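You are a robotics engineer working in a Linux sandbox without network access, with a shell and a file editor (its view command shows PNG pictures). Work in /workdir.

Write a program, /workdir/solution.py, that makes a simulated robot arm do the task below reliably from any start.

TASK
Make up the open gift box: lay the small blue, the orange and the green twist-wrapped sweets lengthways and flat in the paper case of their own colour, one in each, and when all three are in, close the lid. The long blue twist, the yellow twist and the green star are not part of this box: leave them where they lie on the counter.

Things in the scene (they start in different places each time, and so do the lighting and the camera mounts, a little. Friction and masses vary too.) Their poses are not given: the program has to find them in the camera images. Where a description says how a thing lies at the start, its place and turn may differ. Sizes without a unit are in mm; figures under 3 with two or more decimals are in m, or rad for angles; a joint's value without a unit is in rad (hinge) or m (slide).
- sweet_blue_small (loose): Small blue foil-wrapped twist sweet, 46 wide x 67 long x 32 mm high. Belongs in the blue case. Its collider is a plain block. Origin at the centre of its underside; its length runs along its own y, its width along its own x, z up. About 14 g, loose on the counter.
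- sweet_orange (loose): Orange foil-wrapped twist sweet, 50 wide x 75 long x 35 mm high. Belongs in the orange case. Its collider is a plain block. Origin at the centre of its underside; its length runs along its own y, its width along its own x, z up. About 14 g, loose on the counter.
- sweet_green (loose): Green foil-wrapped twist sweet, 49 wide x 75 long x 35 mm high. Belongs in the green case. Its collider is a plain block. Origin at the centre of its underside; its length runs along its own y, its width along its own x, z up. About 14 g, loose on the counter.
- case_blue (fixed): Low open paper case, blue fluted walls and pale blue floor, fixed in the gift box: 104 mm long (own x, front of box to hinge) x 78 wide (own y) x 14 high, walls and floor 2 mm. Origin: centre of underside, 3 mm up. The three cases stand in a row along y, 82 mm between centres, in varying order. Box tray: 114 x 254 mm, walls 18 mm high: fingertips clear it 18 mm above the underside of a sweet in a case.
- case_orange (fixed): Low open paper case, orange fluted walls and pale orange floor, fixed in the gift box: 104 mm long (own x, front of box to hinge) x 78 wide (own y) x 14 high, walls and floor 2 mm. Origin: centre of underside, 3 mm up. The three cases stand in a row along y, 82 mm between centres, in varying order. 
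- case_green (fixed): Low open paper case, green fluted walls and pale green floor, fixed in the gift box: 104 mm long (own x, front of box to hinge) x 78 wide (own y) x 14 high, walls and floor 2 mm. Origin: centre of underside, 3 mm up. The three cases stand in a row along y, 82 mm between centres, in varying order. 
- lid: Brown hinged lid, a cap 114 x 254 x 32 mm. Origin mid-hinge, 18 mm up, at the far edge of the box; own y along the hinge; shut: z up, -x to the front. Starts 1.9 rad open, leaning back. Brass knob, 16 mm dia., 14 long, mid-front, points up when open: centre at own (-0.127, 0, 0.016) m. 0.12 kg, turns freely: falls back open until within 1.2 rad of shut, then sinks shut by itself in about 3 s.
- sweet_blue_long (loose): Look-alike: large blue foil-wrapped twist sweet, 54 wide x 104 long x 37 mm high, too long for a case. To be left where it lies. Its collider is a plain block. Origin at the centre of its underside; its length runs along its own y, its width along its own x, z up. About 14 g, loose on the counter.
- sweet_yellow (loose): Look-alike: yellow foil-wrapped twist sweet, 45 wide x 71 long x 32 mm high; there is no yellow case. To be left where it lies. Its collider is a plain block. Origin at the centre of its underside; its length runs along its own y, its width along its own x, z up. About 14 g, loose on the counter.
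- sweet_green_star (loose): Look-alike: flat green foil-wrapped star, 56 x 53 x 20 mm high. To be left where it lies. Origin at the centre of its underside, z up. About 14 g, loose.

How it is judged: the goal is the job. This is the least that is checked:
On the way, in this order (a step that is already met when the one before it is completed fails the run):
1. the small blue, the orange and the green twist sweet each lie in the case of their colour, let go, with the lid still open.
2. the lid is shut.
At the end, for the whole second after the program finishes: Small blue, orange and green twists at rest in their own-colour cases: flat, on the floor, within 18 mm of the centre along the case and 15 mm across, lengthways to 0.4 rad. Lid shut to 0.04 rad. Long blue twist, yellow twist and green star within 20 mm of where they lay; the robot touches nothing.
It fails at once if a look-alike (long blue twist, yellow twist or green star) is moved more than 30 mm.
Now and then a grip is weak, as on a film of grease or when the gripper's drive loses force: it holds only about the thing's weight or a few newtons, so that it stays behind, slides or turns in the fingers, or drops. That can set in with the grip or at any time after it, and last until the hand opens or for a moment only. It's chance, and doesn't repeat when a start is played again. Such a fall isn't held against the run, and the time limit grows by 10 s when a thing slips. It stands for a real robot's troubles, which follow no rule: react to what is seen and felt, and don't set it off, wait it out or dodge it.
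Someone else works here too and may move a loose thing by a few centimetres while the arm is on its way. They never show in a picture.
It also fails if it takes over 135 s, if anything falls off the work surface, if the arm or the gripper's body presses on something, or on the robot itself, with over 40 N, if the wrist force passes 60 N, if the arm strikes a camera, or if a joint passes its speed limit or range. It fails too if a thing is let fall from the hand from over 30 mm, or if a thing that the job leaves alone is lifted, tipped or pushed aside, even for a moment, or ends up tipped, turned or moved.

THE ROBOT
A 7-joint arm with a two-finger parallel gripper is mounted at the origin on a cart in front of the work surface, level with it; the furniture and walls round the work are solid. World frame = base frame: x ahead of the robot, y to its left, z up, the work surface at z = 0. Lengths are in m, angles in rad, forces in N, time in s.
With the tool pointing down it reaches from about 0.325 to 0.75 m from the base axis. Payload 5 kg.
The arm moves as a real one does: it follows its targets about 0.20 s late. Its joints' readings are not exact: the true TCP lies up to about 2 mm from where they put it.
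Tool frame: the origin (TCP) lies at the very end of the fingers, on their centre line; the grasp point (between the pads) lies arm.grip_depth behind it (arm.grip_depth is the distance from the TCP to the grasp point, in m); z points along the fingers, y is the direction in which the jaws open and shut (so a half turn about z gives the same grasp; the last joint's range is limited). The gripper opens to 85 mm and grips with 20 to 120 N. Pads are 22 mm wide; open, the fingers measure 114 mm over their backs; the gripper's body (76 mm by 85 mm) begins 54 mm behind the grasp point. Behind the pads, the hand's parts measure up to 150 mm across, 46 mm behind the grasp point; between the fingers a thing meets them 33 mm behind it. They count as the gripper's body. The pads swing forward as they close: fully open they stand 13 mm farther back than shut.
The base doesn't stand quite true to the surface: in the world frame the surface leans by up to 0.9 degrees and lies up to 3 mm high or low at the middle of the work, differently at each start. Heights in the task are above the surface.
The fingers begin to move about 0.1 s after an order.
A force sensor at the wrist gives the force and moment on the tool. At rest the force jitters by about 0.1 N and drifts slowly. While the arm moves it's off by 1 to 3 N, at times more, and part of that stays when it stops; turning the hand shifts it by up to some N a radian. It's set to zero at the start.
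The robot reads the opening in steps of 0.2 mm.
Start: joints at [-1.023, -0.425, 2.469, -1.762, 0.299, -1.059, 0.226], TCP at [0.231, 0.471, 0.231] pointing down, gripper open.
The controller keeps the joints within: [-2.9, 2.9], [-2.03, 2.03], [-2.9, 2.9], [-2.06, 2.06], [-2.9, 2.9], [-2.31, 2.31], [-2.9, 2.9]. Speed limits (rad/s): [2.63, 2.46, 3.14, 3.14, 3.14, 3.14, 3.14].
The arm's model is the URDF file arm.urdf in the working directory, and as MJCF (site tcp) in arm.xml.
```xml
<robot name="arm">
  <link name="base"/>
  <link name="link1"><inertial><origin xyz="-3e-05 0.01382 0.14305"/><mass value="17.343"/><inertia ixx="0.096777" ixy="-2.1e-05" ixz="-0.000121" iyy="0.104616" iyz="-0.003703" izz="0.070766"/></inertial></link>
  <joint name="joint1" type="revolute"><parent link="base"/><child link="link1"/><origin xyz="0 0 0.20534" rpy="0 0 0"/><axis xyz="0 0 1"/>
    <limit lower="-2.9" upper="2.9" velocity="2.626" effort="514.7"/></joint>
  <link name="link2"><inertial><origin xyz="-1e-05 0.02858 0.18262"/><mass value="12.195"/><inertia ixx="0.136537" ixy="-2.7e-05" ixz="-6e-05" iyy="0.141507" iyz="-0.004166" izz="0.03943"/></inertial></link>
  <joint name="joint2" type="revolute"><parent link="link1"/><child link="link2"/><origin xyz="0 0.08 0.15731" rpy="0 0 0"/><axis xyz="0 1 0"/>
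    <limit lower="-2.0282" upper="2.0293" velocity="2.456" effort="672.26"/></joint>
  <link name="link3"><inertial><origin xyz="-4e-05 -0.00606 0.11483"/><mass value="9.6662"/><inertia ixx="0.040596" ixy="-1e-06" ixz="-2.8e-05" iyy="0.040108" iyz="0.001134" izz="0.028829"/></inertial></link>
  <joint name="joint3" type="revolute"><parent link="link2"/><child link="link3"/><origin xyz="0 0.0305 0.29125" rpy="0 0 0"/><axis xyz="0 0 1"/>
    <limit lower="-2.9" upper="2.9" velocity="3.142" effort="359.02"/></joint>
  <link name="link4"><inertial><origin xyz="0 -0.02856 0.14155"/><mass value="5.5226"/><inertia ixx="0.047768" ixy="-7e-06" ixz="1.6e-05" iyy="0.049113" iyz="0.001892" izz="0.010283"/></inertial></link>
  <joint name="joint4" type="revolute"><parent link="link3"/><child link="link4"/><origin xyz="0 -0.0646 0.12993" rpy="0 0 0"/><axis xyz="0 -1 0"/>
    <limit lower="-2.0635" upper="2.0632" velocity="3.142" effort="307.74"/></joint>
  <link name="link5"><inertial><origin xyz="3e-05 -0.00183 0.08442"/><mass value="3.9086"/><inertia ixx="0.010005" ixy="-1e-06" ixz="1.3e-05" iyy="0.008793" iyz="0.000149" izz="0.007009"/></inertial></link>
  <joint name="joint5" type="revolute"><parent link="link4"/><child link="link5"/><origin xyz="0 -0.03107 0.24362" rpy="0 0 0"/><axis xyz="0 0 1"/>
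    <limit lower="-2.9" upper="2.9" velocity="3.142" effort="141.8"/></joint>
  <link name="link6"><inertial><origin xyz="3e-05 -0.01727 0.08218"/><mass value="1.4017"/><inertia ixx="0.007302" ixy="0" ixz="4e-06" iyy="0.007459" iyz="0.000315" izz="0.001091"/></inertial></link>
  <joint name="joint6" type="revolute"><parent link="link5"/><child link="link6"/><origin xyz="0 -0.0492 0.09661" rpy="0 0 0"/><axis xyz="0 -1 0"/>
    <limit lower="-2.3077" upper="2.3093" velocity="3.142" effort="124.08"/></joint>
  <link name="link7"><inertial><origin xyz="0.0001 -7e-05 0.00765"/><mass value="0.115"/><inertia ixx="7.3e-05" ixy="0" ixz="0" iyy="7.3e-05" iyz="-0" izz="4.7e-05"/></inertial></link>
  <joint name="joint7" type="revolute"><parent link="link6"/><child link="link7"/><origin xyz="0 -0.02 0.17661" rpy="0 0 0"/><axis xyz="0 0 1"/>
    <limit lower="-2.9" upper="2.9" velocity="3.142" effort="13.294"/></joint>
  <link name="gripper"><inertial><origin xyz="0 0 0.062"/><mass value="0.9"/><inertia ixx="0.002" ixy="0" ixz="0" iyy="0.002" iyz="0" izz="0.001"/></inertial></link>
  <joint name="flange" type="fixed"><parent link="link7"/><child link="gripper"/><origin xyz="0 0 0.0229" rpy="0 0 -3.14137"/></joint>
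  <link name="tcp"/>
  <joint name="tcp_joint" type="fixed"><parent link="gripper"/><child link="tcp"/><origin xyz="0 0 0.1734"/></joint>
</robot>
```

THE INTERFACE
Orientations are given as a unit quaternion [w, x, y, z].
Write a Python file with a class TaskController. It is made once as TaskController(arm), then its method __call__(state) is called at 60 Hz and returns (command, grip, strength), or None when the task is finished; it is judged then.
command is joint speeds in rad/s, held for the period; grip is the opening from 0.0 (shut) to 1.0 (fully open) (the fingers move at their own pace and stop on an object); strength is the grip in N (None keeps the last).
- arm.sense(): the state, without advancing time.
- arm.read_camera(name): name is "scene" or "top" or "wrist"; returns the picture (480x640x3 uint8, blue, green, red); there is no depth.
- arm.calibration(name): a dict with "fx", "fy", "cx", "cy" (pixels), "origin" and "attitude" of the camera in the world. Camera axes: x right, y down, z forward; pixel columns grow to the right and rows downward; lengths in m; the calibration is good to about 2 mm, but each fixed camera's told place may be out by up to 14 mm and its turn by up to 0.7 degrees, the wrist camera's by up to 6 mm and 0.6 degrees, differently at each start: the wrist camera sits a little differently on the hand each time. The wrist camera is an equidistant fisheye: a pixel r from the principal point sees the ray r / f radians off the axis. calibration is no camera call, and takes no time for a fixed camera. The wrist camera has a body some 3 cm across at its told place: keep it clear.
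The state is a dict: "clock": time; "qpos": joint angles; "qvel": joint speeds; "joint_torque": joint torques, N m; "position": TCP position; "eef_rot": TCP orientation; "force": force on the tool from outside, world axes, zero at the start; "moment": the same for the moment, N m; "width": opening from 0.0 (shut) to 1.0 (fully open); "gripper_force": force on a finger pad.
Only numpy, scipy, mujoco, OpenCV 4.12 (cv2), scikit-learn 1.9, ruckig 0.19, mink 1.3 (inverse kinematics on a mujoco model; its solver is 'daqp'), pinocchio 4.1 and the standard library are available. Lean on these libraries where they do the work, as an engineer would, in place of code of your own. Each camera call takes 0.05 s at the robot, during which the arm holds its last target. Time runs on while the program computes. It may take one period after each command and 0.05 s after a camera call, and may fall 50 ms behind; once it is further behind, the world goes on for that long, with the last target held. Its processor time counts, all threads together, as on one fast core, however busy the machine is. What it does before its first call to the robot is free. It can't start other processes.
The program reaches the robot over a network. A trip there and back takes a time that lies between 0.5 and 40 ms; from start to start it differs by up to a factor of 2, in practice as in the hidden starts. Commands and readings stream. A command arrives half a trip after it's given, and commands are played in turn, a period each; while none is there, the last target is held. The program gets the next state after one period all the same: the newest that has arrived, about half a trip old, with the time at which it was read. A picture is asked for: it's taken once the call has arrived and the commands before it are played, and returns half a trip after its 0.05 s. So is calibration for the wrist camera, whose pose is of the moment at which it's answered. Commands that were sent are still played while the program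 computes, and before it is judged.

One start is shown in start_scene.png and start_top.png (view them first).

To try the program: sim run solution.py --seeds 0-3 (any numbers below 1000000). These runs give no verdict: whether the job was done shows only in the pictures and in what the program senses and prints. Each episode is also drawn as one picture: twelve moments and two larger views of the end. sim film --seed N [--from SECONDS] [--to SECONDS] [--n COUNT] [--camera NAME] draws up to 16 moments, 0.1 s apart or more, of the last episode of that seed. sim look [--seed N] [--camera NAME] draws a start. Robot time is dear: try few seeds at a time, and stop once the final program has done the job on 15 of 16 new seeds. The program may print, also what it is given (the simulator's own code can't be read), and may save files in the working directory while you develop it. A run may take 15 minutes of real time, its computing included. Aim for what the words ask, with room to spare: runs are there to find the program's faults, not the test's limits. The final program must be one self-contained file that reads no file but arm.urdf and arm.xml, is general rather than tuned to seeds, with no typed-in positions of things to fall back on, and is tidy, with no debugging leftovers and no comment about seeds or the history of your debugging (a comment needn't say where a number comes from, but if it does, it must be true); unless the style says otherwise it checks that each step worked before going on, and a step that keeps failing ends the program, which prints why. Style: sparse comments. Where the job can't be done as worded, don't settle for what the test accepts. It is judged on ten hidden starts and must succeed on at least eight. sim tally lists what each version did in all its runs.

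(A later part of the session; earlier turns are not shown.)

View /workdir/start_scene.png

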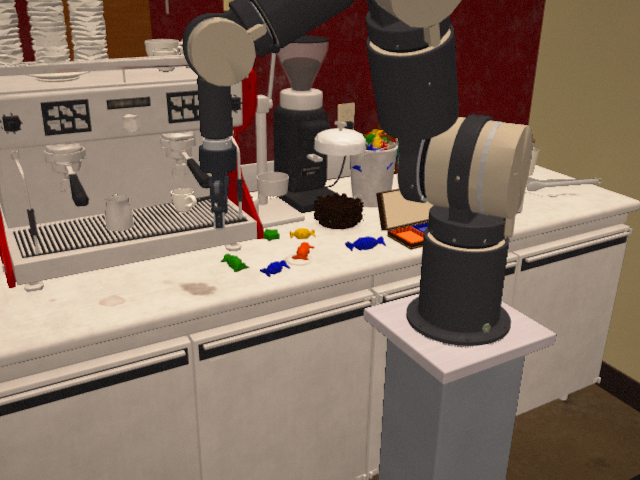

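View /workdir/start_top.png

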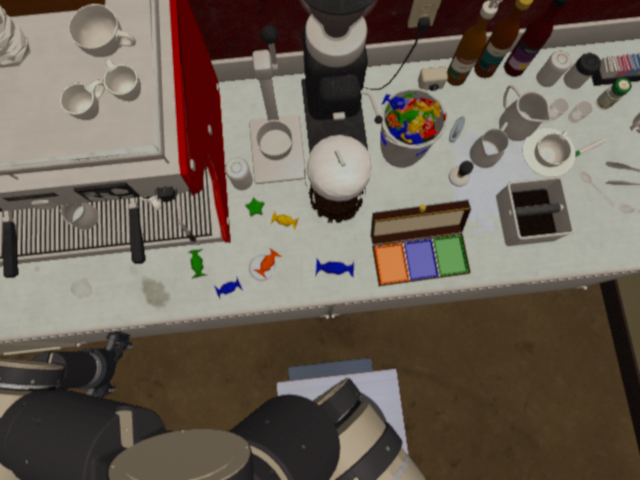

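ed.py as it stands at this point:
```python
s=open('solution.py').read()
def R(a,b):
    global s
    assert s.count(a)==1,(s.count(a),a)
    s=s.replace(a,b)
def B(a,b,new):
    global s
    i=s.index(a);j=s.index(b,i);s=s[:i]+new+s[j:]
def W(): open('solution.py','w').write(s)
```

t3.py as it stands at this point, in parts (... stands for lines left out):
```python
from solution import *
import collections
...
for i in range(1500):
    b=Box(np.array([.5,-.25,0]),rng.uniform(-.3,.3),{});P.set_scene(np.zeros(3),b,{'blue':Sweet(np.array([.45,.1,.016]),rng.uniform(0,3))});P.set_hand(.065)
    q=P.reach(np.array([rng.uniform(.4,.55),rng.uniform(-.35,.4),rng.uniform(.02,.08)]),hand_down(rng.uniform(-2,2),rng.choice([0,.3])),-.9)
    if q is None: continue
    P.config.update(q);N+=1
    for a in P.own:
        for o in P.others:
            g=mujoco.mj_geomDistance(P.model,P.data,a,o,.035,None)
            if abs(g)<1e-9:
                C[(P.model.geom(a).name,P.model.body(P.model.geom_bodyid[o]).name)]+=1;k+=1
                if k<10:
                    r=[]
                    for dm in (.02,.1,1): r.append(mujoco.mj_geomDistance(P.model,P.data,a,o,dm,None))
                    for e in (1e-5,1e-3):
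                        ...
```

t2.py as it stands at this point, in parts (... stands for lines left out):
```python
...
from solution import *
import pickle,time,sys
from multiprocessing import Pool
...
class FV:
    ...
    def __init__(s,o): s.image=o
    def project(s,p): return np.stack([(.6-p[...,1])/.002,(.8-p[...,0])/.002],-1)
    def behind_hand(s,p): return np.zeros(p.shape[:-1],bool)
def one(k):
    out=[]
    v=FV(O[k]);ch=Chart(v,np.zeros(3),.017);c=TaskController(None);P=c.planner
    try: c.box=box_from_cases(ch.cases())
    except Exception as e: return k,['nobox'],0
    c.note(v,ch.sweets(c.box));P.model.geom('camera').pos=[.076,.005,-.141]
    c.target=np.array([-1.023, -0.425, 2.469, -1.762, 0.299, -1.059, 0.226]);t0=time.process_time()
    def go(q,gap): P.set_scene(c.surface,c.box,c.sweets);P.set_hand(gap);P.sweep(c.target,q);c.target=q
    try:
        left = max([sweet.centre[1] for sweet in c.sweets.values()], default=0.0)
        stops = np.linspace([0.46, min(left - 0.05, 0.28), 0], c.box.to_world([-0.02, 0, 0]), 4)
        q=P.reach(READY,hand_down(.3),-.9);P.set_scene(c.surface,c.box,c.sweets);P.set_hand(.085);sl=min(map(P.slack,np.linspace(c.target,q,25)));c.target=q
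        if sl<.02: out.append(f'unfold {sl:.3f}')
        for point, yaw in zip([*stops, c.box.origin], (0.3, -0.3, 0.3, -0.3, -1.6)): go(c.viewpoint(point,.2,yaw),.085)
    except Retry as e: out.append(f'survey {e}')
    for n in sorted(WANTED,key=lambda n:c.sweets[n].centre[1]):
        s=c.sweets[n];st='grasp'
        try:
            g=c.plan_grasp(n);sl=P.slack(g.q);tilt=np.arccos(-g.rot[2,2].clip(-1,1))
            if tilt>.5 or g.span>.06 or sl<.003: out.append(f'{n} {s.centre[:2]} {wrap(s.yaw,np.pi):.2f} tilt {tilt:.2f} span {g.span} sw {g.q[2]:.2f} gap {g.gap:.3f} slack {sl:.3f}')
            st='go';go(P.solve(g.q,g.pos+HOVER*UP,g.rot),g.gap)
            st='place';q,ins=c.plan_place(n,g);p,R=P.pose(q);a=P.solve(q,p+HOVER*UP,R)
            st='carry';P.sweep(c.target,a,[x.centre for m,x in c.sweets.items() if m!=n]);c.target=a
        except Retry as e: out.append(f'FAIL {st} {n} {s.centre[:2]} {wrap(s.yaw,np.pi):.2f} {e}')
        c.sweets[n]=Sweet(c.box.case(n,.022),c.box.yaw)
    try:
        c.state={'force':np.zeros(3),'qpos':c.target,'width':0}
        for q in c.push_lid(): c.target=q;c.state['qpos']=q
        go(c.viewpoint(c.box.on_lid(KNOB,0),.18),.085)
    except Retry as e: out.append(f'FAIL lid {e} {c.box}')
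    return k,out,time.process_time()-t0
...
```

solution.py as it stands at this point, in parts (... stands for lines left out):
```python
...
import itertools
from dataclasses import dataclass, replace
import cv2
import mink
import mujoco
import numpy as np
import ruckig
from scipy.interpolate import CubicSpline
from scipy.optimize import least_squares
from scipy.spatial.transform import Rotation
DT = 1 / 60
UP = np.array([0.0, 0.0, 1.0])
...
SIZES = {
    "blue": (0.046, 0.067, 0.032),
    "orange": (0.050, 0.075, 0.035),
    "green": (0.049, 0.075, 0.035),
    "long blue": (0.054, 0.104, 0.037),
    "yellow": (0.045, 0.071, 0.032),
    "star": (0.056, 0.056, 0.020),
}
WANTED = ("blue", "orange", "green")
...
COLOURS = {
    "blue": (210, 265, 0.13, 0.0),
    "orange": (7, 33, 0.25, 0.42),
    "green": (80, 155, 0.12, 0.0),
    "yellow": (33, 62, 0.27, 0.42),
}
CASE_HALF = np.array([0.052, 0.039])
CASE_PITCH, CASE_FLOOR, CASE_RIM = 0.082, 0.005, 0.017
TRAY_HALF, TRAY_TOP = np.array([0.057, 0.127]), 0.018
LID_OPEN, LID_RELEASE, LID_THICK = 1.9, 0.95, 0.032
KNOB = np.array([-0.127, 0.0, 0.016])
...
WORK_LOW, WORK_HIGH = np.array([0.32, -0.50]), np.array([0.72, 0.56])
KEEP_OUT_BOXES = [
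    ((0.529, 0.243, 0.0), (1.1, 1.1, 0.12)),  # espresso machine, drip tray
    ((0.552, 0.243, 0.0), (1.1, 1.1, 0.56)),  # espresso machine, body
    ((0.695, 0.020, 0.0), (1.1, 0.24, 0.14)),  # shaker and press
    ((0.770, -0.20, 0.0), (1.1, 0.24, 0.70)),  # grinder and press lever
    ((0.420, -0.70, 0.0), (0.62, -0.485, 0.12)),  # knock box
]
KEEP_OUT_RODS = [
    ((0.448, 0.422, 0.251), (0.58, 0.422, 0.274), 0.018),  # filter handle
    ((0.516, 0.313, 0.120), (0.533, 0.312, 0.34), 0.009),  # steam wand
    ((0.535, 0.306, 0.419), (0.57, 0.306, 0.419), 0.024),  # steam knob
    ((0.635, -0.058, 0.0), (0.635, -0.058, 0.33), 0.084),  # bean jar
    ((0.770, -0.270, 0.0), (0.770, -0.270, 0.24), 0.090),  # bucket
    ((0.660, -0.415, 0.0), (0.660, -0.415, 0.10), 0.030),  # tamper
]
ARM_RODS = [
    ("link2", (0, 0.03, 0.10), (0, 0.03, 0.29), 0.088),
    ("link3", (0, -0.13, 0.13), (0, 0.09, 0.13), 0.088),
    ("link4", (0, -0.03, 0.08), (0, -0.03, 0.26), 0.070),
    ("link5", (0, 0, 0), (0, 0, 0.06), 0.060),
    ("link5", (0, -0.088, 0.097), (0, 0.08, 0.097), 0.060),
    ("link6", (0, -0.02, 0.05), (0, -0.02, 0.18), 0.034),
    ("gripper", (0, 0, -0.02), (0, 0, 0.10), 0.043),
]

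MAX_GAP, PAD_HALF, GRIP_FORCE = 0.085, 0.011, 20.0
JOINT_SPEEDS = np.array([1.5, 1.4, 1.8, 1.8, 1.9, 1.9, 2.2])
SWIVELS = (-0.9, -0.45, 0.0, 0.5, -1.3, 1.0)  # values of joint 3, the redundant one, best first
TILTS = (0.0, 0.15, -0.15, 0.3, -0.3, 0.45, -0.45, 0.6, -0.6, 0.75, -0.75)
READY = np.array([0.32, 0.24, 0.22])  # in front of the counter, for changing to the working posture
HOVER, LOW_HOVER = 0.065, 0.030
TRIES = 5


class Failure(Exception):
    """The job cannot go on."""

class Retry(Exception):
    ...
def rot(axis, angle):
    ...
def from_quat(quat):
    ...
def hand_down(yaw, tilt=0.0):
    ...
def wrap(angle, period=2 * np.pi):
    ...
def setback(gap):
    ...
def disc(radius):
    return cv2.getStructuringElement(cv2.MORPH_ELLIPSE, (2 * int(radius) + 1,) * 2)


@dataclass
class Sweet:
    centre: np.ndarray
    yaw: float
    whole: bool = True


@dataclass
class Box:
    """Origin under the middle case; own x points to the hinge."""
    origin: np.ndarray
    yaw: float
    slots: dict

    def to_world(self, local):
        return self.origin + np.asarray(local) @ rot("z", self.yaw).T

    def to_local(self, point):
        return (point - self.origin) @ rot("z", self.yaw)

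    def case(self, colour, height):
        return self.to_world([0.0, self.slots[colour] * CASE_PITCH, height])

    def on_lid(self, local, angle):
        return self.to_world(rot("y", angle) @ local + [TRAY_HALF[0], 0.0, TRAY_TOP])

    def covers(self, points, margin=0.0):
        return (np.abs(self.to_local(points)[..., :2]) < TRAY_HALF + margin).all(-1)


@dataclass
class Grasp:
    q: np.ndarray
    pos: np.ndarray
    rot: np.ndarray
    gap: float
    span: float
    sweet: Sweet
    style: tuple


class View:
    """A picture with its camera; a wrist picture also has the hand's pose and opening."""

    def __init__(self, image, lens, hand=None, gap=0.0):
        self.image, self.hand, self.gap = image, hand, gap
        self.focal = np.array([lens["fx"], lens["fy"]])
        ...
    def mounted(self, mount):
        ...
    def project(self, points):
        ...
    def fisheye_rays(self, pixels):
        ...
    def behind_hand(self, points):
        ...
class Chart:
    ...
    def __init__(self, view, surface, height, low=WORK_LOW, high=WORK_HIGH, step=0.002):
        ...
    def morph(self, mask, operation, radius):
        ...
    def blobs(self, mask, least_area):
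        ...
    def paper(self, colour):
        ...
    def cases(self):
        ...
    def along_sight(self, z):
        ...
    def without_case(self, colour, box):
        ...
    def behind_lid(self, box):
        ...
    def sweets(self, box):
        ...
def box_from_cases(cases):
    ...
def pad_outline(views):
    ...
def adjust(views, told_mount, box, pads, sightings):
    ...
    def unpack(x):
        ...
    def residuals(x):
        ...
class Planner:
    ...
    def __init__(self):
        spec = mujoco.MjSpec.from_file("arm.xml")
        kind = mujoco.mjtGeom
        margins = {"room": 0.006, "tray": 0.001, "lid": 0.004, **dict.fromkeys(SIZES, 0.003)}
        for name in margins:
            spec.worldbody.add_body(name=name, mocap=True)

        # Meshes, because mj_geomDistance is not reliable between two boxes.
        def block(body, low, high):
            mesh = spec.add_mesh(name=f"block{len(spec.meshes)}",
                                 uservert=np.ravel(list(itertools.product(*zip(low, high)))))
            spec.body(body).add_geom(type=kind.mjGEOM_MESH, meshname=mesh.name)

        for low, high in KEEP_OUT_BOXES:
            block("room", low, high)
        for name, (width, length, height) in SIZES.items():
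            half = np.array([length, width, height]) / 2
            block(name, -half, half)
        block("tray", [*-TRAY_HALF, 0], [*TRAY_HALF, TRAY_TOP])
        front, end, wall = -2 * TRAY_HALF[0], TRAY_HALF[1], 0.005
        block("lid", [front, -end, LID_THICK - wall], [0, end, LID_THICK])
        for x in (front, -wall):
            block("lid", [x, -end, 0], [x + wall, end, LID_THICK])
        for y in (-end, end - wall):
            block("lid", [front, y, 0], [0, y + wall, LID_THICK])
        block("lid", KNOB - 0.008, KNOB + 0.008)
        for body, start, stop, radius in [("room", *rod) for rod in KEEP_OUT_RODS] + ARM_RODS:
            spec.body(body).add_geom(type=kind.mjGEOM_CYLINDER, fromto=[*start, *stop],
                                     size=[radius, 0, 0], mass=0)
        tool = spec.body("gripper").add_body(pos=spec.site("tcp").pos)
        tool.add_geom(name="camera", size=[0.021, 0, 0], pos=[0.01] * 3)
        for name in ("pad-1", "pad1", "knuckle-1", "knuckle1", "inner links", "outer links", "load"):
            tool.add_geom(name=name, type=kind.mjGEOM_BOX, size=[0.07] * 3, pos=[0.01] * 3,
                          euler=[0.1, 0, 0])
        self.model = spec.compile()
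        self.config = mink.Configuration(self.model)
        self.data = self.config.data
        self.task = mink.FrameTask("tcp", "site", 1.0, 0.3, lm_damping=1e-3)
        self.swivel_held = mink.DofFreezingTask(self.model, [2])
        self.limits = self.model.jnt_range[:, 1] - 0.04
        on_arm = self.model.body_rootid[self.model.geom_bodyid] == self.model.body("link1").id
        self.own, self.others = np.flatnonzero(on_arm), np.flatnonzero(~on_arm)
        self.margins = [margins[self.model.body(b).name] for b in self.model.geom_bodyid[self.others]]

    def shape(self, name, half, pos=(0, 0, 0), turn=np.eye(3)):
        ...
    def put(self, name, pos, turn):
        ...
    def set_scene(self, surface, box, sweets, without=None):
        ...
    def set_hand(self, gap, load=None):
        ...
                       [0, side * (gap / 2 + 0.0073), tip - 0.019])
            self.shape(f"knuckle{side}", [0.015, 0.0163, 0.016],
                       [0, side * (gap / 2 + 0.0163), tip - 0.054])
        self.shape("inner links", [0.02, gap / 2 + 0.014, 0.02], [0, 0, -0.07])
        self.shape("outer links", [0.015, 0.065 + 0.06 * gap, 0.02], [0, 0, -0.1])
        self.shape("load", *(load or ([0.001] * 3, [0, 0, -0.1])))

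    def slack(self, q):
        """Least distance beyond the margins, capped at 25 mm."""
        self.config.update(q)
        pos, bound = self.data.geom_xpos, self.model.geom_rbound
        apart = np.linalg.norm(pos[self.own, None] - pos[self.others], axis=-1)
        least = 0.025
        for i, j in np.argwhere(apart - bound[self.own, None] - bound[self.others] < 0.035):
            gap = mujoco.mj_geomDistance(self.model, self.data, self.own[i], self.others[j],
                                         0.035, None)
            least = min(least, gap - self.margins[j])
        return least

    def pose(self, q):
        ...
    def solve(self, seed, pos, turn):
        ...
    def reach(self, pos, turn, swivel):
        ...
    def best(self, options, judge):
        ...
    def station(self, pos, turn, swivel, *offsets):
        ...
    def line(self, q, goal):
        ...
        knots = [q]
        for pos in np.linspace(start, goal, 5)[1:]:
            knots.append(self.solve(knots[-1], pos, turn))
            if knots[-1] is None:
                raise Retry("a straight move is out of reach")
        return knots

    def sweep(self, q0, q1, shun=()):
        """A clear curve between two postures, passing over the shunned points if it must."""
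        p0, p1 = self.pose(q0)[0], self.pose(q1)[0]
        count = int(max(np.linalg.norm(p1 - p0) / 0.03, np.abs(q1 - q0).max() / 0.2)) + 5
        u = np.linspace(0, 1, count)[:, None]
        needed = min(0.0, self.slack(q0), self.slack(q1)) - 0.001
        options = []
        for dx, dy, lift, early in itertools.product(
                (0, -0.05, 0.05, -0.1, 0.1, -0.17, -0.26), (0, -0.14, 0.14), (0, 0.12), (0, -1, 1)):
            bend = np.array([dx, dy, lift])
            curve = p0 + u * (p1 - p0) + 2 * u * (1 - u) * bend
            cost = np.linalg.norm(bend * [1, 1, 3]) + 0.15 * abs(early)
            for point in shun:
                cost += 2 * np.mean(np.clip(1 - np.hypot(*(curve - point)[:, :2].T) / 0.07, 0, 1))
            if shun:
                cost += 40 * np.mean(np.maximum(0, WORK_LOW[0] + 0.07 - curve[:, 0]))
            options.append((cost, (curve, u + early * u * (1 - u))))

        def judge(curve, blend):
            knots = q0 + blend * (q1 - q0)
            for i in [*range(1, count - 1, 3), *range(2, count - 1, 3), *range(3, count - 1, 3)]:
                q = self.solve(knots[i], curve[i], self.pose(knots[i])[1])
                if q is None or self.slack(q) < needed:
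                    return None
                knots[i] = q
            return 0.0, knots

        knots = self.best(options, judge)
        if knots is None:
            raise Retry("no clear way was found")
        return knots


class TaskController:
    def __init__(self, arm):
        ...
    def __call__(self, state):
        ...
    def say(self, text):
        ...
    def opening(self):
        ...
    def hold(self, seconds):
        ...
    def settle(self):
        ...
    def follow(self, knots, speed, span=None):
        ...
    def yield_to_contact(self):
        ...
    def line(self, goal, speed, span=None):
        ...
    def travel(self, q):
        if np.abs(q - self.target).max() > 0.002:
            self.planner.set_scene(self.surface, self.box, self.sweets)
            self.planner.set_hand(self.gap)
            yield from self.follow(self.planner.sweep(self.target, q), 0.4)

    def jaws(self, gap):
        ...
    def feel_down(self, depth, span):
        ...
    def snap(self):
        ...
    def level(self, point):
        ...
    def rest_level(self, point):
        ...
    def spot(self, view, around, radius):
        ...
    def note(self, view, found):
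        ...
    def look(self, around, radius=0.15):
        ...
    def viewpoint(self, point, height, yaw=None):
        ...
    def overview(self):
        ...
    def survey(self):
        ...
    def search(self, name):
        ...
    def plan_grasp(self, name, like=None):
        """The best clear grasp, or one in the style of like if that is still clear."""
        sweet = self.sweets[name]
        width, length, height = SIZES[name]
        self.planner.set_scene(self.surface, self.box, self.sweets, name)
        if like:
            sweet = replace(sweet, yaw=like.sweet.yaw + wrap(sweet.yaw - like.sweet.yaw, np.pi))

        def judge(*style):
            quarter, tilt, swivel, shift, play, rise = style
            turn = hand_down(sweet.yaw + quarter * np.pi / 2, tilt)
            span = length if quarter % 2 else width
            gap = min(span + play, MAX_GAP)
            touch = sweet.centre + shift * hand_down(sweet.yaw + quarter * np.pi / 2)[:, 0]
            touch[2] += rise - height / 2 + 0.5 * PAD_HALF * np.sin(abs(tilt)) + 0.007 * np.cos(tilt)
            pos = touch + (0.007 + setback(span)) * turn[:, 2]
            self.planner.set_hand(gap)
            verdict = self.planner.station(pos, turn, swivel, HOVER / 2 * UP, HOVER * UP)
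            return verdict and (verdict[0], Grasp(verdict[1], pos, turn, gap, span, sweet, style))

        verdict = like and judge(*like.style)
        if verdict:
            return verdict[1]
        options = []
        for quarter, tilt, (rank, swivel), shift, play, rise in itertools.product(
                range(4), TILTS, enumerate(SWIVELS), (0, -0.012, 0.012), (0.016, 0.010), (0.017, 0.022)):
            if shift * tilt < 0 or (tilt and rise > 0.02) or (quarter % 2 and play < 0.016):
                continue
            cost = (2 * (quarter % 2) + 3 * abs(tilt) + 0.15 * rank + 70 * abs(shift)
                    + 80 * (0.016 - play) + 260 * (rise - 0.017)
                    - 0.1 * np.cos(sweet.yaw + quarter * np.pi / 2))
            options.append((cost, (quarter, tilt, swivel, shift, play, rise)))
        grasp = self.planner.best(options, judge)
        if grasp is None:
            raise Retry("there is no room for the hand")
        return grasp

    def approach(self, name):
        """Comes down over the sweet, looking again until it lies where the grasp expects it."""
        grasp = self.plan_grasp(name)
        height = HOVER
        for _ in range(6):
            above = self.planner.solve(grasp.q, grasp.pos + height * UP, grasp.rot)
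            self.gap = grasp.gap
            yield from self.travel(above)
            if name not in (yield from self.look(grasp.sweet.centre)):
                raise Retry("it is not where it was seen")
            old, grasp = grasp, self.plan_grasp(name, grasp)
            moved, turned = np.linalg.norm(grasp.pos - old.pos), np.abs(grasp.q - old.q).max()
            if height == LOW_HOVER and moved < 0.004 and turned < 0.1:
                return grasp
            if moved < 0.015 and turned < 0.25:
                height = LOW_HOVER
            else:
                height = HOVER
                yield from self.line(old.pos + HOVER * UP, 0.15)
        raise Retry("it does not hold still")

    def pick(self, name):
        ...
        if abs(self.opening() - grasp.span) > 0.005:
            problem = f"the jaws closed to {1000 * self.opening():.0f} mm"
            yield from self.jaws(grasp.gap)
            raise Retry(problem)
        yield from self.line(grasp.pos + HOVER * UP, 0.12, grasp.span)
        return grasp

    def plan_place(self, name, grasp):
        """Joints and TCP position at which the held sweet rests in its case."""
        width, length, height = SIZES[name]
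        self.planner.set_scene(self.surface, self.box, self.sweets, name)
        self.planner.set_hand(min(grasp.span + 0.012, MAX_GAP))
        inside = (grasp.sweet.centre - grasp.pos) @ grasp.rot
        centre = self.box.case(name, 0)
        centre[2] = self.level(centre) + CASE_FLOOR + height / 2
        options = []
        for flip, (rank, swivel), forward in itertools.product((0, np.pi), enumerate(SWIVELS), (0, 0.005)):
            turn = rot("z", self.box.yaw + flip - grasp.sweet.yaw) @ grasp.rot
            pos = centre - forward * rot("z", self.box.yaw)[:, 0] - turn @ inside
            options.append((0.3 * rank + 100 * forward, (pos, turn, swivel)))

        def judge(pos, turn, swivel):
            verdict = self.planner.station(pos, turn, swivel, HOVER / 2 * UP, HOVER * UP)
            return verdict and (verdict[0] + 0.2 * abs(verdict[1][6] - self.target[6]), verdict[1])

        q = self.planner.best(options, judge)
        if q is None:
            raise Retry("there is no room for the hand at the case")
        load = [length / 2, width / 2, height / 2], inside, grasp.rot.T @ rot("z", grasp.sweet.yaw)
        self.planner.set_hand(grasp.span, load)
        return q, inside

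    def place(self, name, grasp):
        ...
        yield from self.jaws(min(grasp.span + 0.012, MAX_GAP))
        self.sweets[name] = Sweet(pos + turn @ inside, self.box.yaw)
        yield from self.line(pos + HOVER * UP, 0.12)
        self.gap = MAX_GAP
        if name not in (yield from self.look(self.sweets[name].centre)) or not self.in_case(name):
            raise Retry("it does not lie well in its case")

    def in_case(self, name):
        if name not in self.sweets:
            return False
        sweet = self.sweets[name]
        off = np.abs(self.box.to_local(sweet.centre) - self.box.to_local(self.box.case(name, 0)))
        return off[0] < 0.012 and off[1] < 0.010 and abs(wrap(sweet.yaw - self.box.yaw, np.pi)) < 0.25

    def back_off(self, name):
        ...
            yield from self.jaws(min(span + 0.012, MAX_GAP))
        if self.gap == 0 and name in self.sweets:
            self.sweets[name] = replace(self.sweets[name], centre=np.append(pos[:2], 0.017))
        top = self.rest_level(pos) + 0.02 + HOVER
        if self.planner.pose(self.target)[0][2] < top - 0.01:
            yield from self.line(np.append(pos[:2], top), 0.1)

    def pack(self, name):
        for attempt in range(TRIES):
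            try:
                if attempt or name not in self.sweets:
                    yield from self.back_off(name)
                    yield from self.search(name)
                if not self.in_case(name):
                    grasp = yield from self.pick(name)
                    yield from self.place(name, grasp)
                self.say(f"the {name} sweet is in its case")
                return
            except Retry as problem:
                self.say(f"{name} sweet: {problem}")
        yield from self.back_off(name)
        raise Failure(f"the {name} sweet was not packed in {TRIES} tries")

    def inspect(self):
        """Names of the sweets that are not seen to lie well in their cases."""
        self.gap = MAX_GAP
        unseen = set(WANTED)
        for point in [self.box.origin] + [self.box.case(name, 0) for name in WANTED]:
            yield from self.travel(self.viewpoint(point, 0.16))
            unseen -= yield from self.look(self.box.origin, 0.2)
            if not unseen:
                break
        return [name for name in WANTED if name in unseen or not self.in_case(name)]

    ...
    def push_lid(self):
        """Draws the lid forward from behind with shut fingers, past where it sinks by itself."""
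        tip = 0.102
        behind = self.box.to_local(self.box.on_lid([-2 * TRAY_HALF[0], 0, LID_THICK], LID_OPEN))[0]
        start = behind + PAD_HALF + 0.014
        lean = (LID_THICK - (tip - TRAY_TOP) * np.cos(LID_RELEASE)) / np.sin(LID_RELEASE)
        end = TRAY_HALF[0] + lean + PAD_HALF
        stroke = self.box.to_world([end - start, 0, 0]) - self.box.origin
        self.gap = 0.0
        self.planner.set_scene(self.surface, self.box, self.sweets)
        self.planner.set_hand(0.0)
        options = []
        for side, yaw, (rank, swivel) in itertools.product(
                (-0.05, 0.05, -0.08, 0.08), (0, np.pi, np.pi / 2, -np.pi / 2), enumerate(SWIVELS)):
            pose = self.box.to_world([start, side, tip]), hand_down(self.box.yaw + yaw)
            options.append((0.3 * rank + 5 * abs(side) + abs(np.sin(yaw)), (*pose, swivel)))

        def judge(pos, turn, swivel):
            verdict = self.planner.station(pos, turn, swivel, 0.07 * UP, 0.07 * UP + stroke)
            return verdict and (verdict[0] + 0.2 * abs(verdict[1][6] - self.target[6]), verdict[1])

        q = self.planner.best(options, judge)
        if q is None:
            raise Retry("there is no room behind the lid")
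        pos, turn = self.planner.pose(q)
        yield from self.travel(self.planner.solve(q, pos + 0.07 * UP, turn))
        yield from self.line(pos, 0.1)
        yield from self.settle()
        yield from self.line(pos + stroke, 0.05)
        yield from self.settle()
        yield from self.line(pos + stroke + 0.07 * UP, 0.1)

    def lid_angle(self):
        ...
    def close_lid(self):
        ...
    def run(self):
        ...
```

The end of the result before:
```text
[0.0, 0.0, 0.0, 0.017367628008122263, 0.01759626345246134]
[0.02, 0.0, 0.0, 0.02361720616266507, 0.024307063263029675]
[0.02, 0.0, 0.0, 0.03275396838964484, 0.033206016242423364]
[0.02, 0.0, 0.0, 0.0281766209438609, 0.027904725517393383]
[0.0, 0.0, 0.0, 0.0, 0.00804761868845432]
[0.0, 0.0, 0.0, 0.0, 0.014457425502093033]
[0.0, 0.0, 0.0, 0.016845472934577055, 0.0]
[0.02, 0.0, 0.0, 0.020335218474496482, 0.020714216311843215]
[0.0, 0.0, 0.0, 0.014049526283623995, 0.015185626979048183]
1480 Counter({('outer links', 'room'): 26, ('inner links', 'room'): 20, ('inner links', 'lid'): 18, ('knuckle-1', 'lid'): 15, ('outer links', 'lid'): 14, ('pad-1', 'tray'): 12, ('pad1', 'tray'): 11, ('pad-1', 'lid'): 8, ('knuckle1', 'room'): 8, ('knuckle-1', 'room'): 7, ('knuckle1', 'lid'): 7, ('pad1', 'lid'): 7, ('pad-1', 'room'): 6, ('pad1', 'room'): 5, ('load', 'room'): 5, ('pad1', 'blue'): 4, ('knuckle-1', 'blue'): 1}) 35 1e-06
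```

```bash
cd /workdir; python - <<'E'
from ed import *
B('        # Meshes, because','        for low, high in KEEP_OUT_BOXES','''        def block(body, low, high):
            spec.body(body).add_geom(type=kind.mjGEOM_BOX, pos=np.add(high, low) / 2,
                                     size=np.subtract(high, low) / 2)

''')
B('''            gap = mujoco.mj_geomDistance''','''        return least''','''            least = min(least, self.distance(self.own[i], self.others[j]) - self.margins[j])
''')
R('''    def slack(self, q):''','''    def distance(self, own, other):
        """mj_geomDistance can give a false 0 for parallel edges; a tiny turn clears it."""
        for nudge in NUDGES:
            gap = mujoco.mj_geomDistance(self.model, self.data, own, other, 0.035, None)
            if abs(gap) > 1e-9:
                break
            self.data.geom_xmat[own] = (self.data.geom_xmat[own].reshape(3, 3) @ nudge).ravel()
        return gap

    def slack(self, q):''')
R('''        self.limits =''','''        self.nudges = Rotation.from_rotvec(0.003 * np.vstack([np.eye(3), -np.eye(3)])).as_matrix()
        self.limits =''')
R('in NUDGES','in self.nudges')
W()
E
sed -i 's/g=mujoco.mj_geomDistance(P.model,P.data,a,o,.035,None)$/g=P.distance(a,o)/' t3.py; python t3.py;OMP_NUM_THREADS=1 OPENBLAS_NUM_THREADS=1 python t2.py | grep FAIL
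```

```text
1479 Counter() 35 1e-06
100 1.1 FAIL grasp orange [0.529 0.207] 0.38 there is no room for the hand
100 1.1 FAIL lid there is no room behind the lid Box(origin=array([ 0.498, -0.315, -0.   ]), yaw=np.float64(-0.2701491321725219), slots={'orange': -1, 'blue': 0, 'green': 1})
101 0.4 FAIL go orange [0.405 0.389] 0.42 no clear way was found
102 1.7 FAIL grasp orange [0.621 0.212] -0.36 there is no room for the hand
104 1.2 FAIL grasp blue [0.499 0.332] 1.08 there is no room for the hand
106 0.4 FAIL place green [0.449 0.129] 1.39 there is no room for the hand at the case
106 0.4 FAIL lid there is no room behind the lid Box(origin=array([ 0.498, -0.351, -0.   ]), yaw=np.float64(-0.03167066998457963), slots={'green': -1, 'blue': 0, 'orange': 1})
113 0.7 FAIL place orange [ 0.44  -0.078] -0.78 there is no room for the hand at the case
115 0.4 FAIL lid there is no room behind the lid Box(origin=array([ 0.478, -0.24 , -0.   ]), yaw=np.float64(0.1783952854286493), slots={'green': -1, 'orange': 0, 'blue': 1})
116 1.2 FAIL place green [0.502 0.29 ] -1.42 there is no room for the hand at the case
118 1.1 FAIL grasp orange [0.598 0.209] -0.64 there is no room for the hand
121 0.4 FAIL go blue [0.56  0.097] 0.22 no clear way was found
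122 0.4 FAIL lid there is no room behind the lid Box(origin=array([ 0.512, -0.294, -0.   ]), yaw=np.float64(-0.1830462622979033), slots={'green': -1, 'orange': 0, 'blue': 1})
123 0.3 FAIL go green [0.608 0.131] 1.21 no clear way was found
124 0.6 FAIL lid there is no room behind the lid Box(origin=array([ 0.483, -0.232, -0.   ]), yaw=np.float64(0.1415844368272193), slots={'orange': -1, 'green': 0, 'blue': 1})
127 0.3 FAIL place green [ 0.463 -0.003] 0.20 there is no room for the hand at the case
133 0.6 FAIL lid there is no room behind the lid Box(origin=array([ 0.493, -0.248, -0.   ]), yaw=np.float64(0.044124835946790696), slots={'orange': -1, 'blue': 0, 'green': 1})
134 0.4 FAIL lid there is no room behind the lid Box(origin=array([ 0.495, -0.251, -0.   ]), yaw=np.float64(0.14584773547282448), slots={'blue': -1, 'green': 0, 'orange': 1})
136 0.8 FAIL lid there is no room behind the lid Box(origin=array([ 0.479, -0.321, -0.   ]), yaw=np.float64(-0.08358854831862741), slots={'orange': -1, 'blue': 0, 'green': 1})
140 0.4 FAIL carry green [0.546 0.132] 0.03 no clear way was found
140 0.4 FAIL go blue [0.492 0.232] 1.08 no clear way was found
141 0.9 FAIL carry blue [0.637 0.129] 1.35 no clear way was found
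144 1.1 FAIL grasp orange [0.491 0.361] 0.73 there is no room for the hand
144 1.1 FAIL lid there is no room behind the lid Box(origin=array([ 0.507, -0.298, -0.   ]), yaw=np.float64(-0.25741418895134843), slots={'green': -1, 'orange': 0, 'blue': 1})
145 1.7 FAIL grasp blue [0.615 0.201] -0.77 there is no room for the hand
145 1.7 FAIL lid there is no room behind the lid Box(origin=array([ 0.522, -0.316, -0.   ]), yaw=np.float64(-0.18782418872530862), slots={'green': -1, 'blue': 0, 'orange': 1})
147 1.8 FAIL grasp orange [0.614 0.205] 0.02 there is no room for the hand
147 1.8 FAIL go blue [0.483 0.269] 0.82 no clear way was found
147 1.8 FAIL lid there is no room behind the lid Box(origin=array([ 0.494, -0.228, -0.   ]), yaw=np.float64(0.029597158850614903), slots={'orange': -1, 'green': 0, 'blue': 1})
148 1.1 FAIL grasp orange [0.491 0.257] -0.54 there is no room for the hand
152 0.3 FAIL place green [0.515 0.126] -0.40 there is no room for the hand at the case
153 0.4 FAIL lid there is no room behind the lid Box(origin=array([ 0.491, -0.245, -0.   ]), yaw=np.float64(0.20404892015815698), slots={'green': -1, 'orange': 0, 'blue': 1})
157 1.1 FAIL grasp green [0.596 0.194] -0.76 there is no room for the hand
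158 0.7 FAIL go blue [0.56  0.105] -1.57 no clear way was found
158 0.7 FAIL lid there is no room behind the lid Box(origin=array([ 0.491, -0.229, -0.   ]), yaw=np.float64(0.04676141444716197), slots={'blue': -1, 'green': 0, 'orange': 1})
170 0.5 FAIL lid there is no room behind the lid Box(origin=array([ 0.483, -0.214, -0.   ]), yaw=np.float64(0.261882673278433), slots={'blue': -1, 'green': 0, 'orange': 1})
173 0.6 FAIL place green [0.479 0.349] -0.62 there is no room for the hand at the case
177 1.1 FAIL place blue [0.471 0.05 ] 0.66 there is no room for the hand at the case
177 1.1 FAIL lid there is no room behind the lid Box(origin=array([ 0.484, -0.329, -0.   ]), yaw=np.float64(0.0020669112282448673), slots={'blue': -1, 'green': 0, 'orange': 1})
179 1.1 FAIL grasp orange [0.488 0.328] -0.74 there is no room for the hand
183 0.5 FAIL carry blue [0.535 0.134] 0.28 no clear way was found
185 0.2 FAIL place blue [0.461 0.329] -0.43 there is no room for the hand at the case
187 1.1 FAIL place orange [0.47  0.105] 1.02 there is no room for the hand at the case
187 1.1 FAIL grasp green [0.536 0.225] 0.18 there is no room for the hand
189 0.3 FAIL place green [0.446 0.165] -0.51 there is no room for the hand at the case
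192 1.2 FAIL grasp green [0.48 0.28] -0.78 there is no room for the hand
196 0.7 FAIL carry green [0.431 0.469] 0.97 no clear way was found
196 0.7 FAIL lid there is no room behind the lid Box(origin=array([ 0.487, -0.253, -0.   ]), yaw=np.float64(0.23356692827331113), slots={'blue': -1, 'green': 0, 'orange': 1})
197 0.3 FAIL lid there is no room behind the lid Box(origin=array([ 0.489, -0.223, -0.   ]), yaw=np.float64(0.0333132239917189), slots={'orange': -1, 'green': 0, 'blue': 1})
198 0.9 FAIL place orange [0.466 0.347] -0.99 there is no room for the hand at the case
198 0.9 FAIL lid there is no room behind the lid Box(origin=array([ 0.484, -0.221, -0.   ]), yaw=np.float64(0.022335231015269005), slots={'blue': -1, 'green': 0, 'orange': 1})
```

```bash
cd /workdir; cat >> an5.py <<'E'
cv2.imwrite('m2.png',np.hstack([cv2.resize(V[4][1][150:330,500:640],None,fx=4,fy=4),cv2.resize(W[6][1][60:240,0:160],None,fx=4,fy=4),cv2.resize(W[7][1][230:410,0:140],None,fx=4,fy=4)]))
E
python an5.py >/dev/null
cat > t4.py <<'E'
from t2 import *
def f(a):
    k,n=a
    v=FV(O[k]);ch=Chart(v,np.zeros(3),.017);c=TaskController(None);P=c.planner
    c.box=box_from_cases(ch.cases());c.note(v,ch.sweets(c.box));P.model.geom('camera').pos=[.076,.005,-.141]
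    sweet=c.sweets[n];width,length,height=SIZES[n];P.set_scene(c.surface,c.box,c.sweets,n);res={}
    for quarter,tilt,swivel,shift,roll in itertools.product(range(4),TILTS,(-.9,0,.5,1),(0,.012,.024),(0,.2,-.2)):
        if quarter%2 and shift>.02: continue
        shift*=np.sign(tilt+1e-9)*-1 if 0 else 1
        for sh in {shift,-shift}:
            base=hand_down(sweet.yaw+quarter*np.pi/2);turn=base@rot('x',roll)@rot('y',tilt);span=length if quarter%2 else width
            touch=sweet.centre+sh*base[:,0];touch[2]+=.017-height/2+.007;pos=touch+(.007+setback(span))*turn[:,2]
            P.set_hand(min(.085,span+.012));q=P.reach(pos,turn,swivel)
            if q is None: continue
            s=P.slack(q)
            if s<-.02: continue
            q2=P.solve(q,pos+HOVER*UP,turn)
            if q2 is None: continue
            s=min(s,P.slack(q2));key=roll!=0
            if s>res.get(key,(-1,))[0]: res[key]=(round(s,4),quarter,tilt,swivel,sh,roll)
    return a,sweet.centre[:2],round(wrap(sweet.yaw,np.pi),2),res
if __name__=='__main__':
    for r in Pool(4).map(f,[('100','orange'),('102','orange'),('104','blue'),('118','orange'),('144','orange'),('145','blue'),('147','orange'),('148','orange'),('157','green'),('179','orange'),('187','green'),('192','green')]): print(*r)
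E
OMP_NUM_THREADS=1 OPENBLAS_NUM_THREADS=1 python t4.py
```

View /workdir/m2.png

```text
('100', 'orange') [0.529 0.207] 0.38 {False: (0.0195, 2, 0.45, -0.9, -0.024, 0), True: (0.0195, 2, 0.45, -0.9, -0.024, 0.2)}
('102', 'orange') [0.621 0.212] -0.36 {True: (0.0057, 3, 0.6, 0, -0.012, -0.2), False: (0.0027, 1, -0.45, 1, 0.012, 0)}
('104', 'blue') [0.499 0.332] 1.08 {True: (0.0015, 3, 0.75, -0.9, -0.012, 0.2), False: (0.0005, 3, 0.75, 0.5, -0.012, 0)}
('118', 'orange') [0.598 0.209] -0.64 {True: (-0.0049, 1, -0.75, -0.9, 0.012, 0.2), False: (-0.0055, 1, -0.6, -0.9, 0.012, 0)}
('144', 'orange') [0.491 0.361] 0.73 {False: (0.0069, 2, 0.75, -0.9, -0.024, 0), True: (0.0085, 0, -0.75, -0.9, 0.024, -0.2)}
('145', 'blue') [0.615 0.201] -0.77 {True: (0.0036, 2, 0.0, 1, 0.024, 0.2), False: (-0.0008, 3, 0.6, 0, -0.012, 0)}
('147', 'orange') [0.614 0.205] 0.02 {True: (0.0066, 1, -0.15, 1, 0.012, 0.2), False: (-0.0012, 1, -0.45, 1, -0.012, 0)}
('148', 'orange') [0.491 0.257] -0.54 {False: (0.0141, 2, 0.75, -0.9, -0.024, 0), True: (0.0156, 2, 0.75, 0, -0.024, -0.2)}
('157', 'green') [0.596 0.194] -0.76 {True: (0.0099, 2, 0.0, 1, 0.024, 0.2), False: (0.0047, 1, -0.6, -0.9, 0.012, 0)}
('179', 'orange') [0.488 0.328] -0.74 {True: (0.0142, 2, 0.6, -0.9, -0.024, 0.2), False: (0.0063, 0, -0.75, -0.9, 0.024, 0)}
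('187', 'green') [0.536 0.225] 0.18 {True: (0.0057, 2, 0.75, -0.9, -0.024, -0.2), False: (0.0057, 0, -0.75, -0.9, 0.024, 0)}
('192', 'green') [0.48 0.28] -0.78 {True: (0.0098, 2, 0.45, -0.9, -0.024, 0.2), False: (0.012, 2, 0.45, 0.5, -0.024, 0)}
```

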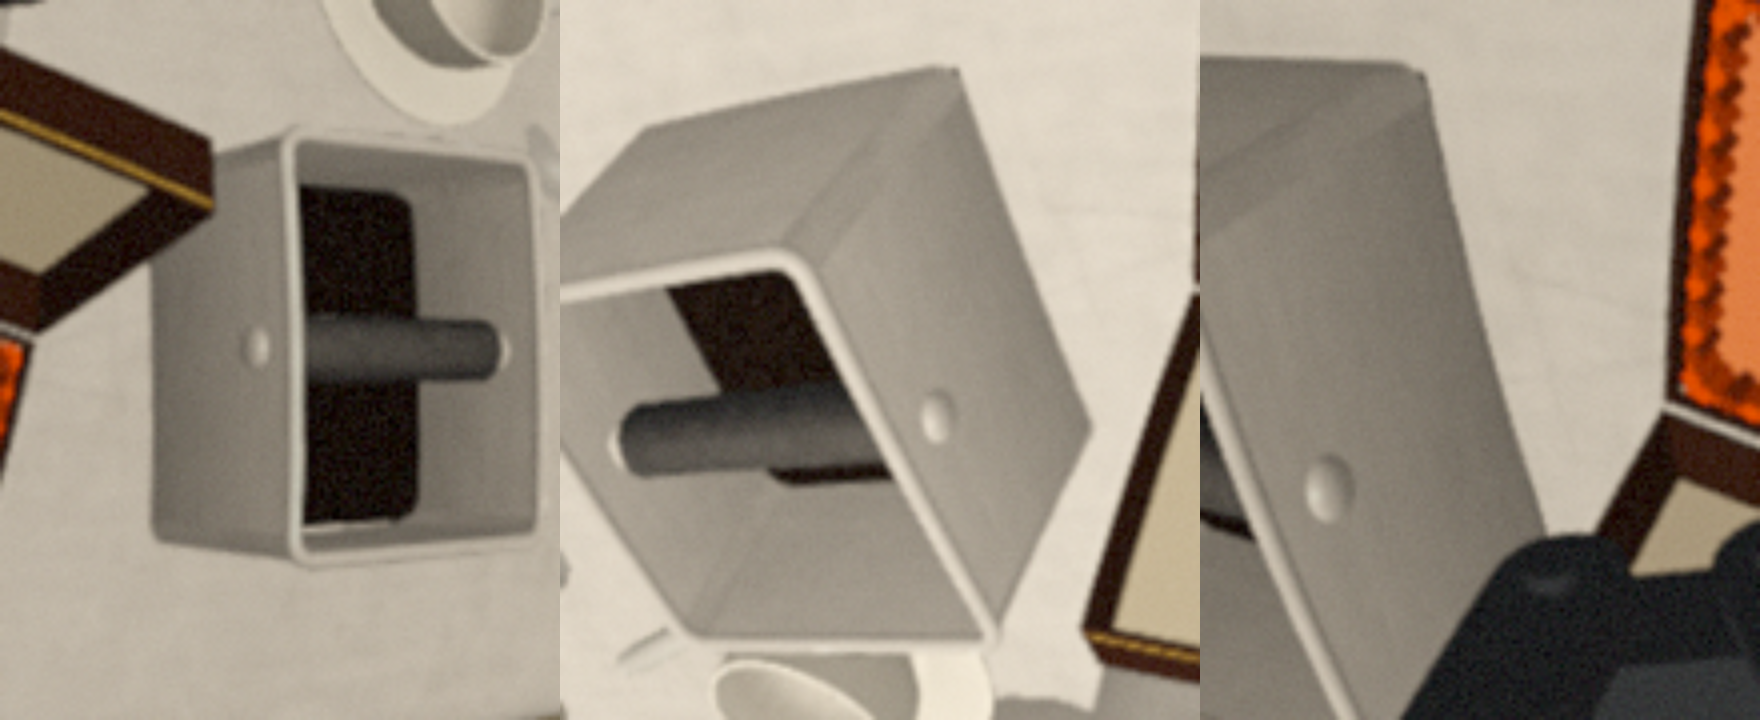

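```bash
cd /workdir; cat >> an5.py <<'E'
print('knock far top',T3((V[4],572.5,183.7),(W[6],107.5,220)),'near top',T3((V[4],574,290),(W[6],58.7,123.7)),'bottom',T3((V[4],538,285),(W[6],99,77),(W[7],55,248)),pl(W[6],133,166,2,0))
E
python an5.py | tail -1
python - <<'E'
from ed import *
B('    def sweep(','''class TaskController''','''    def sweep(self, q0, q1, shun):
        """Knots of a clear curve between two postures, if it can be not over the shunned points."""
        p0, p1 = self.pose(q0)[0], self.pose(q1)[0]
        count = int(max(np.linalg.norm(p1 - p0) / 0.025, np.abs(q1 - q0).max() / 0.2)) + 5
        u = np.linspace(0, 1, count)[:, None]
        needed = min(0.0, self.slack(q0), self.slack(q1)) - 0.001
        options = []
        for dx, dy, lift, early in itertools.product(
                (0, -0.05, 0.05, -0.1, 0.1, -0.17, -0.26), (0, -0.14, 0.14), (0, 0.12), (0, -1, 1)):
            bend = np.array([dx, dy, lift])
            curve = p0 + u * (p1 - p0) + 2 * u * (1 - u) * bend
            cost = np.linalg.norm(bend * [1, 1, 3]) + 0.15 * abs(early)
            for point in shun:
                cost += 2 * np.mean(np.clip(1 - np.hypot(*(curve - point)[:, :2].T) / 0.07, 0, 1))
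            if shun:
                cost += 40 * np.mean(np.maximum(0, WORK_LOW[0] + 0.07 - curve[:, 0]))
            options.append((cost, (curve, u + early * u * (1 - u))))

        def judge(curve, blend):
            knots = q0 + blend * (q1 - q0)
            least = np.inf
            for i in sorted(range(1, count - 1), key=lambda i: i % 4):
                q = self.solve(knots[i], curve[i], self.pose(knots[i])[1])
                slack = -1.0 if q is None else self.slack(q)
                if slack < needed:
                    return None
                knots[i] = q
                least = min(least, slack + 0.02 * abs(2 * u[i, 0] - 1) ** 3)
            return 15 * max(0.0, 0.015 - least), knots

        return self.best(options, judge)

    def route(self, q0, q1, shun=()):
        """One curve, or else two that meet over the open middle of the counter."""
        direct = self.sweep(q0, q1, shun)
        if direct is not None:
            return [direct]
        height = max(self.pose(q0)[0][2], self.pose(q1)[0][2])
        for lift, hub, share in itertools.product((0, 0.08), HUBS, (0.5, 0.0, 1.0)):
            between = q0 + share * (q1 - q0)
            q = self.solve(between, np.append(hub, height + lift), self.pose(between)[1])
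            if q is not None and self.slack(q) > 0.005:
                first = self.sweep(q0, q, shun)
                second = None if first is None else self.sweep(q, q1, shun)
                if second is not None:
                    return [first, second]
        raise Retry("no clear way was found")


''')
R('HOVER, LOW_HOVER =','HUBS = ((0.47, 0.08), (0.40, 0.15), (0.36, 0.32))\nHOVER, LOW_HOVER =')
R('''            yield from self.follow(self.planner.sweep(self.target, q), 0.4)
''','''            for knots in self.planner.route(self.target, q):
                yield from self.follow(knots, 0.4)
''')
R('''    style: tuple
''','''    style: tuple

    def inside(self):
        """The sweet's centre in the tool frame."""
        return (self.sweet.centre - self.pos) @ self.rot

    def release_gap(self):
        return min(self.span + 0.012, MAX_GAP)
''')
B('''        verdict = like and judge''','''    def approach(''','''        def judge_with_placing(*style):
            verdict = judge(*style)
            if not verdict:
                return None
            hold = style[0], style[1], style[3]
            if hold not in placing:
                direct = self.plan_put(name, verdict[1], self.case_spots(name))
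                placing[hold] = direct[0] if direct else 3.5
            return verdict[0] + placing[hold], verdict[1]

        verdict = like and judge(*like.style)
        if verdict:
            return verdict[1]
        options, placing = [], {}
        for quarter, tilt, (rank, swivel), shift, play, rise in itertools.product(
                range(4), TILTS, enumerate(SWIVELS), (0, -0.012, 0.012, -0.024, 0.024),
                (0.016, 0.010), (0.017, 0.022)):
            if shift * tilt > 0 or (tilt and rise > 0.02):
                continue
            if quarter % 2 and (play < 0.016 or abs(shift) > 0.02):
                continue
            cost = (2 * (quarter % 2) + 3 * abs(tilt) + 0.15 * rank + 70 * abs(shift)
                    + 80 * (0.016 - play) + 260 * (rise - 0.017)
                    - 0.1 * np.cos(sweet.yaw + quarter * np.pi / 2))
            options.append((cost, (quarter, tilt, swivel, shift, play, rise)))
        grasp = self.planner.best(options, judge_with_placing)
        if grasp is None:
            raise Retry("there is no room for the hand")
        return grasp

''')
B('    def plan_place(','    def in_case(','''    def case_spots(self, name):
        """Costs, places and turns at which a sweet may be laid in its case."""
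        centre, turn = self.box.case(name, 0), rot("z", self.box.yaw)
        inward = -self.box.slots[name]
        return [(cost, centre + turn @ [dx, dy * inward, 0], self.box.yaw + flip)
                for cost, dx, dy in ((0, 0, 0), (0.4, -0.005, 0), (0.4, 0, 0.005))
                for flip in (0, np.pi)]

    def counter_spots(self, name):
        """Free places on the counter where a sweet may be set down to be gripped anew."""
        spots = []
        for x, y in itertools.product((0.41, 0.44, 0.47), np.arange(-0.1, 0.3, 0.04)):
            point = np.array([x, y, 0.0])
            room = min([np.hypot(*(sweet.centre - point)[:2]) - SIZES[other][1] / 2
                        for other, sweet in self.sweets.items() if other != name], default=1.0)
            if room > 0.05 and not self.box.covers(point, 0.08):
                cost = 30 * max(0.0, 0.08 - room) + 10 * (x - 0.41) + 3 * abs(y - 0.1)
                spots += [(cost, point, yaw) for yaw in np.arange(8) * np.pi / 4]
        return spots

    def plan_put(self, name, grasp, spots):
        """The cost of the best spot and the joints at which the held sweet rests there, or None."""
        self.planner.set_hand(grasp.release_gap())
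        options = []
        for (cost, point, yaw), (rank, swivel) in itertools.product(spots, enumerate(SWIVELS[:5])):
            centre = np.append(point[:2], self.rest_level(point) + SIZES[name][2] / 2)
            turn = rot("z", yaw - grasp.sweet.yaw) @ grasp.rot
            cost += 0.15 * rank
            options.append((cost, (cost, centre - turn @ grasp.inside(), turn, swivel)))

        def judge(cost, pos, turn, swivel):
            verdict = self.planner.station(pos, turn, swivel, HOVER / 2 * UP, HOVER * UP)
            if not verdict:
                return None
            extra = verdict[0] / 2 + 0.08 * abs(verdict[1][6] - grasp.q[6])
            return extra, (cost + extra, verdict[1])

        return self.planner.best(options, judge)

    def place(self, name, grasp):
        """Lays the held sweet in its case or, if this grasp has no room there, on the counter."""
        self.planner.set_scene(self.surface, self.box, self.sweets, name)
        plan = (self.plan_put(name, grasp, self.case_spots(name))
                or self.plan_put(name, grasp, self.counter_spots(name)))
        if not plan:
            raise Retry("there is no room to put it down")
        pos, turn = self.planner.pose(plan[1])
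        above = self.planner.solve(plan[1], pos + HOVER * UP, turn)
        width, length, height = SIZES[name]
        lie = grasp.rot.T @ rot("z", grasp.sweet.yaw)
        self.planner.set_hand(grasp.span, ([length / 2, width / 2, height / 2], grasp.inside(), lie))
        shun = [sweet.centre for other, sweet in self.sweets.items() if other != name]
        for knots in self.planner.route(self.target, above, shun):
            yield from self.follow(knots, 0.3, grasp.span)

        # A sweet that has shifted in the fingers, or lay on a rim, may hang lower than planned.
        view = yield from self.snap()
        expected = view.hand[0] + view.hand[1] @ grasp.inside()
        held = self.spot(view, expected, 0.08).get(name)
        shift = np.linalg.norm((held.centre - expected)[:2]) if held else np.inf
        centre, clearance = pos + turn @ grasp.inside(), 0.006
        if shift > 0.005 or self.box.covers(grasp.sweet.centre, 0.03):
            clearance = 0.020
            if shift < 0.03:
                pos[:2] -= (held.centre - expected)[:2]
        yield from self.line(pos + clearance * UP, 0.08, grasp.span)
        yield from self.settle()
        yield from self.feel_down(clearance + 0.004, grasp.span)
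        yield from self.jaws(grasp.release_gap())
        self.sweets[name] = Sweet(centre, np.arctan2(*(turn @ lie)[1::-1, 0]))
        yield from self.line(pos + HOVER * UP, 0.12)
        self.gap = min(grasp.span + 0.025, MAX_GAP)
        if name not in (yield from self.look(centre)):
            raise Retry("it is not seen where it was put")

''')
B('    def pack(','    def inspect(','''    def pack(self, name):
        known = name in self.sweets
        for _ in range(TRIES):
            try:
                if not known:
                    yield from self.back_off(name)
                    yield from self.search(name)
                if not self.in_case(name):
                    yield from self.place(name, (yield from self.pick(name)))
                if self.in_case(name):
                    self.say(f"the {name} sweet is in its case")
                    return
                self.say(f"{name} sweet: to be gripped anew")
                known = True
            except Retry as problem:
                self.say(f"{name} sweet: {problem}")
                known = False
        yield from self.back_off(name)
        raise Failure(f"the {name} sweet was not packed in {TRIES} tries")

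''')
B('''        for side, yaw, (rank, swivel) in''','''        def judge(pos, turn, swivel):
            verdict = self.planner.station(pos, turn, swivel, 0.07''','''        for side, yaw, lean, (rank, swivel) in itertools.product(
                (-0.05, 0.05, -0.08, 0.08), (0, np.pi), (0, 0.15, 0.3), enumerate(SWIVELS[:3])):
            turn = rot("yz", [-lean, self.box.yaw]) @ hand_down(yaw)
            pos = self.box.to_world([start + 0.03 * lean, side, tip])
            options.append((0.3 * rank + 5 * abs(side) + 2 * lean, (pos, turn, swivel)))

''')
R("        stroke = self.box.to_world([end - start, 0, 0]) - self.box.origin","        stroke = rot(\"z\", self.box.yaw) @ [end - start, 0, 0]")
R('''        lean = (LID_THICK - (tip - TRAY_TOP) * np.cos(LID_RELEASE)) / np.sin(LID_RELEASE)
        end = TRAY_HALF[0] + lean + PAD_HALF''','''        face = (LID_THICK - (tip - TRAY_TOP) * np.cos(LID_RELEASE)) / np.sin(LID_RELEASE)
        end = TRAY_HALF[0] + face + PAD_HALF''')
W()
s=open('t2.py').read()
s=s.replace("P.sweep(","P.route(")
i=s.index("        s=c.sweets[n];st");j=s.index("        except Retry as e: out.append(f'FAIL {st}")
s=s[:i]+"""        s=c.sweets[n];st='grasp'
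        try:
          for tr in range(3):
            s=c.sweets[n];st='grasp';g=c.plan_grasp(n)
            if abs(g.style[1])>.5 or g.span>.06: out.append(f'{n} {s.centre[:2]} {wrap(s.yaw,np.pi):.2f} {g.style}')
            st='go';go(P.solve(g.q,g.pos+HOVER*UP,g.rot),g.gap)
            st='place';P.set_scene(c.surface,c.box,c.sweets,n);pl=c.plan_put(n,g,c.case_spots(n));park=not pl
            if park: pl=c.plan_put(n,g,c.counter_spots(n));out.append('PARK '+n)
            if not pl: raise Retry('noput')
            p,R=P.pose(pl[1]);a=P.solve(pl[1],p+HOVER*UP,R);w,l,h=SIZES[n];lie=g.rot.T@rot('z',g.sweet.yaw);P.set_hand(g.span,([l/2,w/2,h/2],g.inside(),lie))
            st='carry';legs=P.route(c.target,a,[x.centre for m,x in c.sweets.items() if m!=n]);c.target=a
            if not park: break
            c.sweets[n]=Sweet(p+R@g.inside(),np.arctan2(*(R@lie)[1::-1,0]))
          else: raise Retry('parks')
"""+s[j:]
open('t2.py','w').write(s)
E
```

```text
knock far top [ 0.5936 -0.5114  0.1019] near top [ 0.443  -0.5067  0.1039] bottom [ 0.4443 -0.506   0.0096] [ 0.5919 -0.5113  0.    ]
```

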